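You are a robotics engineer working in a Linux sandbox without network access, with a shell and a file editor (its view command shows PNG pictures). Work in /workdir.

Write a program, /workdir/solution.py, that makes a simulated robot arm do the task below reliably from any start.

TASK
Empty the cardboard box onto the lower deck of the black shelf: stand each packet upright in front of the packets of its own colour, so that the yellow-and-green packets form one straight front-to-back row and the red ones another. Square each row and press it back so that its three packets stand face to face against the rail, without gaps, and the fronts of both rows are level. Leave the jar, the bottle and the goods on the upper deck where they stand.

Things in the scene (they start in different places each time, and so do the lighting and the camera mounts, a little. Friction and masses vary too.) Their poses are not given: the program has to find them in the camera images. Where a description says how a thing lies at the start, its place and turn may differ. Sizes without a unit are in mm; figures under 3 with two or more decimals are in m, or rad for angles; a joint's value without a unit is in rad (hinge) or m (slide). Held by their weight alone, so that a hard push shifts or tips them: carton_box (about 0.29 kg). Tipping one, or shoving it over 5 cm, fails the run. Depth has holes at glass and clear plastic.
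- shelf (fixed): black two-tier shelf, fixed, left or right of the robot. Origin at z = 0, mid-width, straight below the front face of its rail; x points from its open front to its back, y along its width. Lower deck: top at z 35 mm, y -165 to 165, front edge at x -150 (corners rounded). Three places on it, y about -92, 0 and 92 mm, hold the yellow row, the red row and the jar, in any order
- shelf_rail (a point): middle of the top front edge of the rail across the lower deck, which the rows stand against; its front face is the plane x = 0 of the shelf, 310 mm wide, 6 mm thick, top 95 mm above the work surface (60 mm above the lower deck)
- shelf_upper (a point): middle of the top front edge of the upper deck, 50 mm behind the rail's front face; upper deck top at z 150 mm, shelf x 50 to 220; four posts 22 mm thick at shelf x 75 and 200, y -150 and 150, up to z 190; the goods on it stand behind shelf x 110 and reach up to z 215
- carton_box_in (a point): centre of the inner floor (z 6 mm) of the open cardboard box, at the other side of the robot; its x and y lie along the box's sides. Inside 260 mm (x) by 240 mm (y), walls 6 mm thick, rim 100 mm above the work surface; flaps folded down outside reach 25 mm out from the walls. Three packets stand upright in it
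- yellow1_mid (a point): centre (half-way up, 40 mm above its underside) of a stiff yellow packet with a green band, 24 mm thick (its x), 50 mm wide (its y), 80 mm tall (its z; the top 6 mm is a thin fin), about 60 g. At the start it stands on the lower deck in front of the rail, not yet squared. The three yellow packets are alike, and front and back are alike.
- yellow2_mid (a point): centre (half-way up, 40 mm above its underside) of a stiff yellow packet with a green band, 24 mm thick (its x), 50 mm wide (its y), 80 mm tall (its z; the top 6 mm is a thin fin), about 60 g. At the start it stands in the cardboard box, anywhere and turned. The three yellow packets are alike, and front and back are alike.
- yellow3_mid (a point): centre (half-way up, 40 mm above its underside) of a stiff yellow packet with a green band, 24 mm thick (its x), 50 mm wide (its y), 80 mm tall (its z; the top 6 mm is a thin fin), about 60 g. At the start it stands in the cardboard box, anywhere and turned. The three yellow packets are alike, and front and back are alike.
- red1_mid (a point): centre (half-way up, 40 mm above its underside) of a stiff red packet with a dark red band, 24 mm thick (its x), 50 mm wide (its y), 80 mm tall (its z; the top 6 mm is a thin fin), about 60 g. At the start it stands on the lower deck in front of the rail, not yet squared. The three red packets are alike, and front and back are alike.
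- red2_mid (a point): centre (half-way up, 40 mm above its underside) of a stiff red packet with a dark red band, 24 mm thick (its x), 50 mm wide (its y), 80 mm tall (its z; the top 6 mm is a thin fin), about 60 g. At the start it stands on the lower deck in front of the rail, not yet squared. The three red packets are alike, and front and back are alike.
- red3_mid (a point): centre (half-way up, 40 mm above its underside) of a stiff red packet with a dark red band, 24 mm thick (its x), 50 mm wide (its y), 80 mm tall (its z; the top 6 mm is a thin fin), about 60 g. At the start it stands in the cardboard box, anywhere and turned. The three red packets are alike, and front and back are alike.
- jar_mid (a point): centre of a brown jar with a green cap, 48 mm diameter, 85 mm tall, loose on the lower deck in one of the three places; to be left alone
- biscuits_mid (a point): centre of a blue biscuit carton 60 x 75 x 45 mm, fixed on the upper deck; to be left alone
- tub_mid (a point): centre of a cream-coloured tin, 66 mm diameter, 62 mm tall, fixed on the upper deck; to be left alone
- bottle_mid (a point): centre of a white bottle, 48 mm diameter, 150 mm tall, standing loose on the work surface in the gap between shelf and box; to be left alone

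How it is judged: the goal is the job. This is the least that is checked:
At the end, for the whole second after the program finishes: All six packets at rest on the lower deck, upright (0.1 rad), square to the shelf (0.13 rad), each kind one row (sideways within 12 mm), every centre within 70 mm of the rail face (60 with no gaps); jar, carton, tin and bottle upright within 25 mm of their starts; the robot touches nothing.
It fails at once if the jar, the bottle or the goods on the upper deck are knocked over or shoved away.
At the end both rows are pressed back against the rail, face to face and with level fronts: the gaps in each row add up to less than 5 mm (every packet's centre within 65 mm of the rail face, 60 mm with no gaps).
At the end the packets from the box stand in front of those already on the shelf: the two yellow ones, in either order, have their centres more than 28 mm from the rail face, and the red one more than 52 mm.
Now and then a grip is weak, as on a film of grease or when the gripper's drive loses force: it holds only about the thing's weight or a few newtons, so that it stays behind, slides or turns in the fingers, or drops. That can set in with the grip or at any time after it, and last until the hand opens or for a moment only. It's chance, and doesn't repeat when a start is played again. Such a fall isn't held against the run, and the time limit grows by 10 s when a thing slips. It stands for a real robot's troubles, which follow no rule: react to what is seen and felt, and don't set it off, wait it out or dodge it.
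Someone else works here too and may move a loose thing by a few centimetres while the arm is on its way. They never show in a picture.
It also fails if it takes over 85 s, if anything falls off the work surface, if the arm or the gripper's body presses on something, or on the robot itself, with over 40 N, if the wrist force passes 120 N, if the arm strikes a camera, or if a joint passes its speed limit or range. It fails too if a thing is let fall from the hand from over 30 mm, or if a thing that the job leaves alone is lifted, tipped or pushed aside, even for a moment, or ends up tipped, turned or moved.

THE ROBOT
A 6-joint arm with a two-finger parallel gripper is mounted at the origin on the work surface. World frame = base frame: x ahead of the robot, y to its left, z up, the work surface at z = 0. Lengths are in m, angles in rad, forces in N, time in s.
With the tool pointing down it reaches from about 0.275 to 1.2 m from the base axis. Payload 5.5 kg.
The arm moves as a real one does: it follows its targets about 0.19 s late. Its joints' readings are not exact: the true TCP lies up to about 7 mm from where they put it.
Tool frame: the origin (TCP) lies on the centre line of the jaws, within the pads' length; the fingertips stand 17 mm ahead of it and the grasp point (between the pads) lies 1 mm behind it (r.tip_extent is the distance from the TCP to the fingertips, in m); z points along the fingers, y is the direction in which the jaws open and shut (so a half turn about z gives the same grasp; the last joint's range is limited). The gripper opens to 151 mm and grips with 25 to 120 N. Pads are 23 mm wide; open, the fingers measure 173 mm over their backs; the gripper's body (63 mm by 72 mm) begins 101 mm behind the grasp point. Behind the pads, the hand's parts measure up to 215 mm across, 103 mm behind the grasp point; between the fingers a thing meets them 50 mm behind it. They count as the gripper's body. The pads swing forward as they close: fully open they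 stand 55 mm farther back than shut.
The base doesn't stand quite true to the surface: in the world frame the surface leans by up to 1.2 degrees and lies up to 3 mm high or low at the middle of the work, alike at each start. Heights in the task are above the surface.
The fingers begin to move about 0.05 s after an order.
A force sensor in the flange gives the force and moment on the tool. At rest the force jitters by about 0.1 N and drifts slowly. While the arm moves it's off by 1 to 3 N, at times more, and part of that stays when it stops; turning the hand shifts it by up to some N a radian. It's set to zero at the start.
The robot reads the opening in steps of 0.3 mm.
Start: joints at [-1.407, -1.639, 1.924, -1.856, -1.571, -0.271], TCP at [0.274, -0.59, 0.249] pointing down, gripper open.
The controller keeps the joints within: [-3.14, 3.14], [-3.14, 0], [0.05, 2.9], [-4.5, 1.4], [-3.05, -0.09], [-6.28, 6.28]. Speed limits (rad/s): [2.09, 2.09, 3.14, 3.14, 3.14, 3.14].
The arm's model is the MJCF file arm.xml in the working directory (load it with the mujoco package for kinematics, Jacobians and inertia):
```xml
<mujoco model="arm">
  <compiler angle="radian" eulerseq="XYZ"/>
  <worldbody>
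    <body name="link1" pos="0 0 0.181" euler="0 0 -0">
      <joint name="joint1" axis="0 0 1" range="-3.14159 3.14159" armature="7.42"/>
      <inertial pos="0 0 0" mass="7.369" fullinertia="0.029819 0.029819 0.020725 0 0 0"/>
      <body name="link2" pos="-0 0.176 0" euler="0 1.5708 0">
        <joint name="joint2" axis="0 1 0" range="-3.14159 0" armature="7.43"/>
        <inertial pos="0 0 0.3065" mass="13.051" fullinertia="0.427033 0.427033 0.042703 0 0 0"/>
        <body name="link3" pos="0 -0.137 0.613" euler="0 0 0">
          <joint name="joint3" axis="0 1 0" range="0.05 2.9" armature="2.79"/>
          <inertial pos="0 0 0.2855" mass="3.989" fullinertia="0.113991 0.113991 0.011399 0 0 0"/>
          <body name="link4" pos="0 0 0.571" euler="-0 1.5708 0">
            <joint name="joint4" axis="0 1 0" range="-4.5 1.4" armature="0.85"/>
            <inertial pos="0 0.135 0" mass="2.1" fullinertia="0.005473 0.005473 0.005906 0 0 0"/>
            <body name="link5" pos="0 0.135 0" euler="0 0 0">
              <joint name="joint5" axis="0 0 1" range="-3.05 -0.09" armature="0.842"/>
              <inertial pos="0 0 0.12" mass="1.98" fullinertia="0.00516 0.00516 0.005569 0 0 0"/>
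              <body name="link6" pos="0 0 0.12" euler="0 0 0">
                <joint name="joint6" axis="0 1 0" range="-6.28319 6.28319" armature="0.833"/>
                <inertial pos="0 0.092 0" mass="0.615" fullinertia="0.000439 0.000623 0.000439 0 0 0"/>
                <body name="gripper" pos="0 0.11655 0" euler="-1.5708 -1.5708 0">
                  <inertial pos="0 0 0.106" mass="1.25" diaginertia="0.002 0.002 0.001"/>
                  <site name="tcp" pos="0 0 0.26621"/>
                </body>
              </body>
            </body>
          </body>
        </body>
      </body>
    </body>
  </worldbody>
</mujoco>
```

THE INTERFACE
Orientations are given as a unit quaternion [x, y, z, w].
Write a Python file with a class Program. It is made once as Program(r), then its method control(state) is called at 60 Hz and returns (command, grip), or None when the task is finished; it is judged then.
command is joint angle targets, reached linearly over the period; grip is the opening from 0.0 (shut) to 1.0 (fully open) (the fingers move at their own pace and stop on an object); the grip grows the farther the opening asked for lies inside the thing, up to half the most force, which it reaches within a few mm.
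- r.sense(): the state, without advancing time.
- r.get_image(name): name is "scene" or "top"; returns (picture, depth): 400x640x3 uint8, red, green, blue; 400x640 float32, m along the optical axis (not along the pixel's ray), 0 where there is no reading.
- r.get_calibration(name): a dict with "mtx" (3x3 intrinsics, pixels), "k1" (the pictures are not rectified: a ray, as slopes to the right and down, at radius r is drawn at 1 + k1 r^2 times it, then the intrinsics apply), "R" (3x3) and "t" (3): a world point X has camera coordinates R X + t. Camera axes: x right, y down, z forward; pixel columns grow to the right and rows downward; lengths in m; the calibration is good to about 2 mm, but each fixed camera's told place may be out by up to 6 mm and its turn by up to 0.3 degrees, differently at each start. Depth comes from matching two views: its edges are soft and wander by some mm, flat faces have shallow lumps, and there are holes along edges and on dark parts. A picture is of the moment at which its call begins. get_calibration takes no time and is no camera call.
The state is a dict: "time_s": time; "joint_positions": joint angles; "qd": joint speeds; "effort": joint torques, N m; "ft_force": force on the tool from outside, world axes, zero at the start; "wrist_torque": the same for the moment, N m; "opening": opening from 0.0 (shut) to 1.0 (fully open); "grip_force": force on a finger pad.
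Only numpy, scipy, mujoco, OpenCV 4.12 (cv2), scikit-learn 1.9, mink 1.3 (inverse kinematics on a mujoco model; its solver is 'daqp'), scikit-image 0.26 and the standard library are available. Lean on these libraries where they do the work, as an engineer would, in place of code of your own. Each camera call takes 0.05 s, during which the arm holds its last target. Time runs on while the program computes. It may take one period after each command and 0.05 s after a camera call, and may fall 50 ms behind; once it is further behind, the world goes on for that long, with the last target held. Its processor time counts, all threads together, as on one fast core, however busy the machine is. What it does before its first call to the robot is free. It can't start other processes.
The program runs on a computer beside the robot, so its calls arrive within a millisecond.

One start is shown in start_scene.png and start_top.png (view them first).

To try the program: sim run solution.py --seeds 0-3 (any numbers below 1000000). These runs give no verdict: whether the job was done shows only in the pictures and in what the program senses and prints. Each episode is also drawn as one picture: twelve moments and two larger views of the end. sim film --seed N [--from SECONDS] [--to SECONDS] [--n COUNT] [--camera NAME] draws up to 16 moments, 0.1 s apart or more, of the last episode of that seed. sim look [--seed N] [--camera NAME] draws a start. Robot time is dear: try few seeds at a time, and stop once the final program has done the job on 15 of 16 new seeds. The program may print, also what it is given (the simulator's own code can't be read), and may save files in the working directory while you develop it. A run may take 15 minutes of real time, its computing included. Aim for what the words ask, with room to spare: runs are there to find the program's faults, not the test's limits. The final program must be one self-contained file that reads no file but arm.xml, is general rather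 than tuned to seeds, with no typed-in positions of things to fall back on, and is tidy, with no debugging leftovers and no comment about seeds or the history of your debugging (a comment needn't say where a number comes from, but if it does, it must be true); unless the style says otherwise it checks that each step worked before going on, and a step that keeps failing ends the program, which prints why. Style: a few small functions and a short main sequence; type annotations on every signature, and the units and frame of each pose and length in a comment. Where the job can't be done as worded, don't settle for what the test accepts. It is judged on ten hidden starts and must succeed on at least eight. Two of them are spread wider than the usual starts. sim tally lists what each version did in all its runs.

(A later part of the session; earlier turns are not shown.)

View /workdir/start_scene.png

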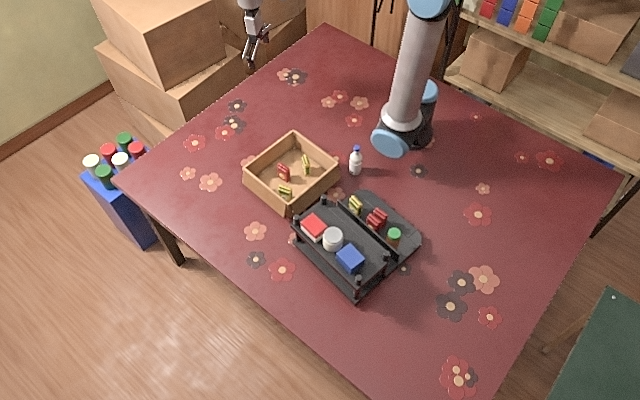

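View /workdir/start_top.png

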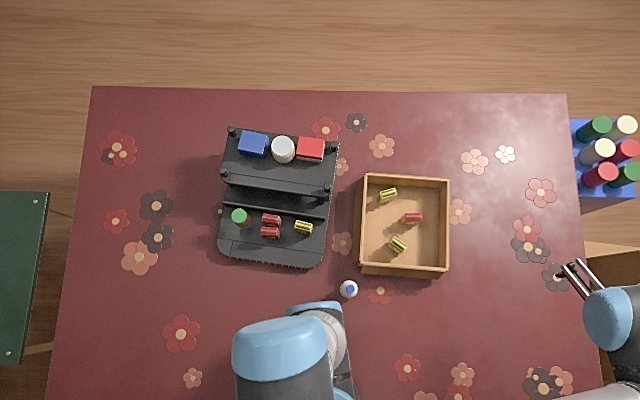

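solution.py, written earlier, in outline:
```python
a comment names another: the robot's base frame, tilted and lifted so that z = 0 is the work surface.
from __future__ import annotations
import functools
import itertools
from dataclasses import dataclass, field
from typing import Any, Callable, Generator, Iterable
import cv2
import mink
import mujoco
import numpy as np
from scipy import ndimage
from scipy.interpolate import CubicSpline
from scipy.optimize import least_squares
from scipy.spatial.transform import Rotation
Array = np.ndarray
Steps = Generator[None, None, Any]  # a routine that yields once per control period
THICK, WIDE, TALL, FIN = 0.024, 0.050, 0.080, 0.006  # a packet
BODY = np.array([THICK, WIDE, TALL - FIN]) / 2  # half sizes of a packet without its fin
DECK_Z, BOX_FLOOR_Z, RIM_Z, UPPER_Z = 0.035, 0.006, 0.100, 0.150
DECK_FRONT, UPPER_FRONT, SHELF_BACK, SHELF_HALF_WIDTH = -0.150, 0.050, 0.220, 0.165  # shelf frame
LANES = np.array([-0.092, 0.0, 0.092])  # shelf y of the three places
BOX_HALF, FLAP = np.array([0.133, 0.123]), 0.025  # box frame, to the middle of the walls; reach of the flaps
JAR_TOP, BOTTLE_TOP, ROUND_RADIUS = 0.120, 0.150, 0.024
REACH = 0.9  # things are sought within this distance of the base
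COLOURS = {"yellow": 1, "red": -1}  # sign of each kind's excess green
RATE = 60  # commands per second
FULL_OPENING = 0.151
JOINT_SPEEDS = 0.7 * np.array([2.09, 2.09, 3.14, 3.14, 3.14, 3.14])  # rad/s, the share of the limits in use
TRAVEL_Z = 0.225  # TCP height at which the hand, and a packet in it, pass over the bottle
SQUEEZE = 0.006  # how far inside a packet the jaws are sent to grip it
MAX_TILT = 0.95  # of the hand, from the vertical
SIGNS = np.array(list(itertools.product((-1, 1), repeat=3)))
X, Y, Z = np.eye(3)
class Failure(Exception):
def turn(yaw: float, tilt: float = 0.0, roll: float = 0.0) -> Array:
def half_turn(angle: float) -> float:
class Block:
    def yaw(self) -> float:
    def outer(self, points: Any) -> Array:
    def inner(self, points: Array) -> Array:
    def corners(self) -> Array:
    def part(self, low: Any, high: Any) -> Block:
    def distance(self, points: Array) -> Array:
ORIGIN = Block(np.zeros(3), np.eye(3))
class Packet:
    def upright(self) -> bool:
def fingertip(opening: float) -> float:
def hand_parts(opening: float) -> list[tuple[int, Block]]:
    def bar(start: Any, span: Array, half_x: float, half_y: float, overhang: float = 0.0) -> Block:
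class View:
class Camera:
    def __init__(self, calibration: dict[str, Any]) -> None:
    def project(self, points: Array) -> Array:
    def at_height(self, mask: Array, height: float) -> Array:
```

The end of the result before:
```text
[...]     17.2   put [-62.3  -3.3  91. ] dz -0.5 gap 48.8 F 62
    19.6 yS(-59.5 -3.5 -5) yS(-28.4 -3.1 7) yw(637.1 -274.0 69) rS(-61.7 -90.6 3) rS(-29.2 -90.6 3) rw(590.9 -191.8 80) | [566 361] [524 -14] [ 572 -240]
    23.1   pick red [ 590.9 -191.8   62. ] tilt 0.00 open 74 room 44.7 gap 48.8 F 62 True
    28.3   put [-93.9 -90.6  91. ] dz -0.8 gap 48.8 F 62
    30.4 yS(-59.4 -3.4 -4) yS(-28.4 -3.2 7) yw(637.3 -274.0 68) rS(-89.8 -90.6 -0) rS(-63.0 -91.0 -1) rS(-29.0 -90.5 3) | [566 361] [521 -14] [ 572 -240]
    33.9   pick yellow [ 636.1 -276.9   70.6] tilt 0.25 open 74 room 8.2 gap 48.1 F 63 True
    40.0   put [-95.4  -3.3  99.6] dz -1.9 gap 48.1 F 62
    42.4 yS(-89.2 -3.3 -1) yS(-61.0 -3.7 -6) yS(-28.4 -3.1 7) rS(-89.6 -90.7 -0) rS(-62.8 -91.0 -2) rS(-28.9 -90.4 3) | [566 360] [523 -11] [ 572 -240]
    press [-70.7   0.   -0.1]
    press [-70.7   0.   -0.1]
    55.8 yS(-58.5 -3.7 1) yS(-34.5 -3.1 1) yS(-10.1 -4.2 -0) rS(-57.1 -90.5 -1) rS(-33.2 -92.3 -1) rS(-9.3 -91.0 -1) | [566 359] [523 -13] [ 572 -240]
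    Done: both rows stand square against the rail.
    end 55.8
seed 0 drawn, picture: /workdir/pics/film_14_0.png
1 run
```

View /workdir/pics/film_14_0.png

```bash
cd /workdir; cat > vr.py <<'E'
import pickle,sys,cv2,numpy as np
from solution import *
d=pickle.load(open(f'data/r{sys.argv[1]}.pkl','rb'))
cams={n:Camera(d['cal'][n]) for n in d['cal']};sh=Block(*d['shelf'])
for n,c in cams.items(): c.settle(Block(*d['frames'][n]),[p for p in d['pics'] if p[1]==n][0][3][1])
if __name__=='__main__':
  T=[]
  for t,n,tag,(im,dp) in d['pics']:
    if n=='top' and tag=='look':
        u,v=cams[n].project(sh.outer((-.06,0,.08))).astype(int);a=cv2.resize(im[v-40:v+40,u-64:u+64,::-1],None,fx=5,fy=5,interpolation=cv2.INTER_CUBIC);cv2.putText(a,'%.1f'%t,(5,20),0,.7,(255,255,255));T.append(a)
  while len(T)%3:T.append(T[0]*0)
  cv2.imwrite('v.png',np.vstack([np.hstack(T[i:i+3]) for i in range(0,len(T),3)]))
  T=[];ref=None
  for t,n,tag,(im,dp) in d['pics']:
    if n=='scene' and tag=='look': ref=im
    if n=='scene' and isinstance(tag,tuple):
        u,v=cams[n].project(tag[1]).astype(int);a=np.vstack([cv2.resize(i[v-35:v+35,u-35:u+35,::-1],None,fx=3,fy=3,interpolation=cv2.INTER_CUBIC) for i in(ref,im)]);cv2.putText(a,'%.1f'%t,(5,20),0,.7,(255,255,255));T.append(a)
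  while len(T)%9:T.append(T[0]*0)
  cv2.imwrite('w.png',np.vstack([np.hstack(T[i:i+9]) for i in range(0,len(T),9)]))
E
python vr.py 387
```

View /workdir/v.png

View /workdir/w.png

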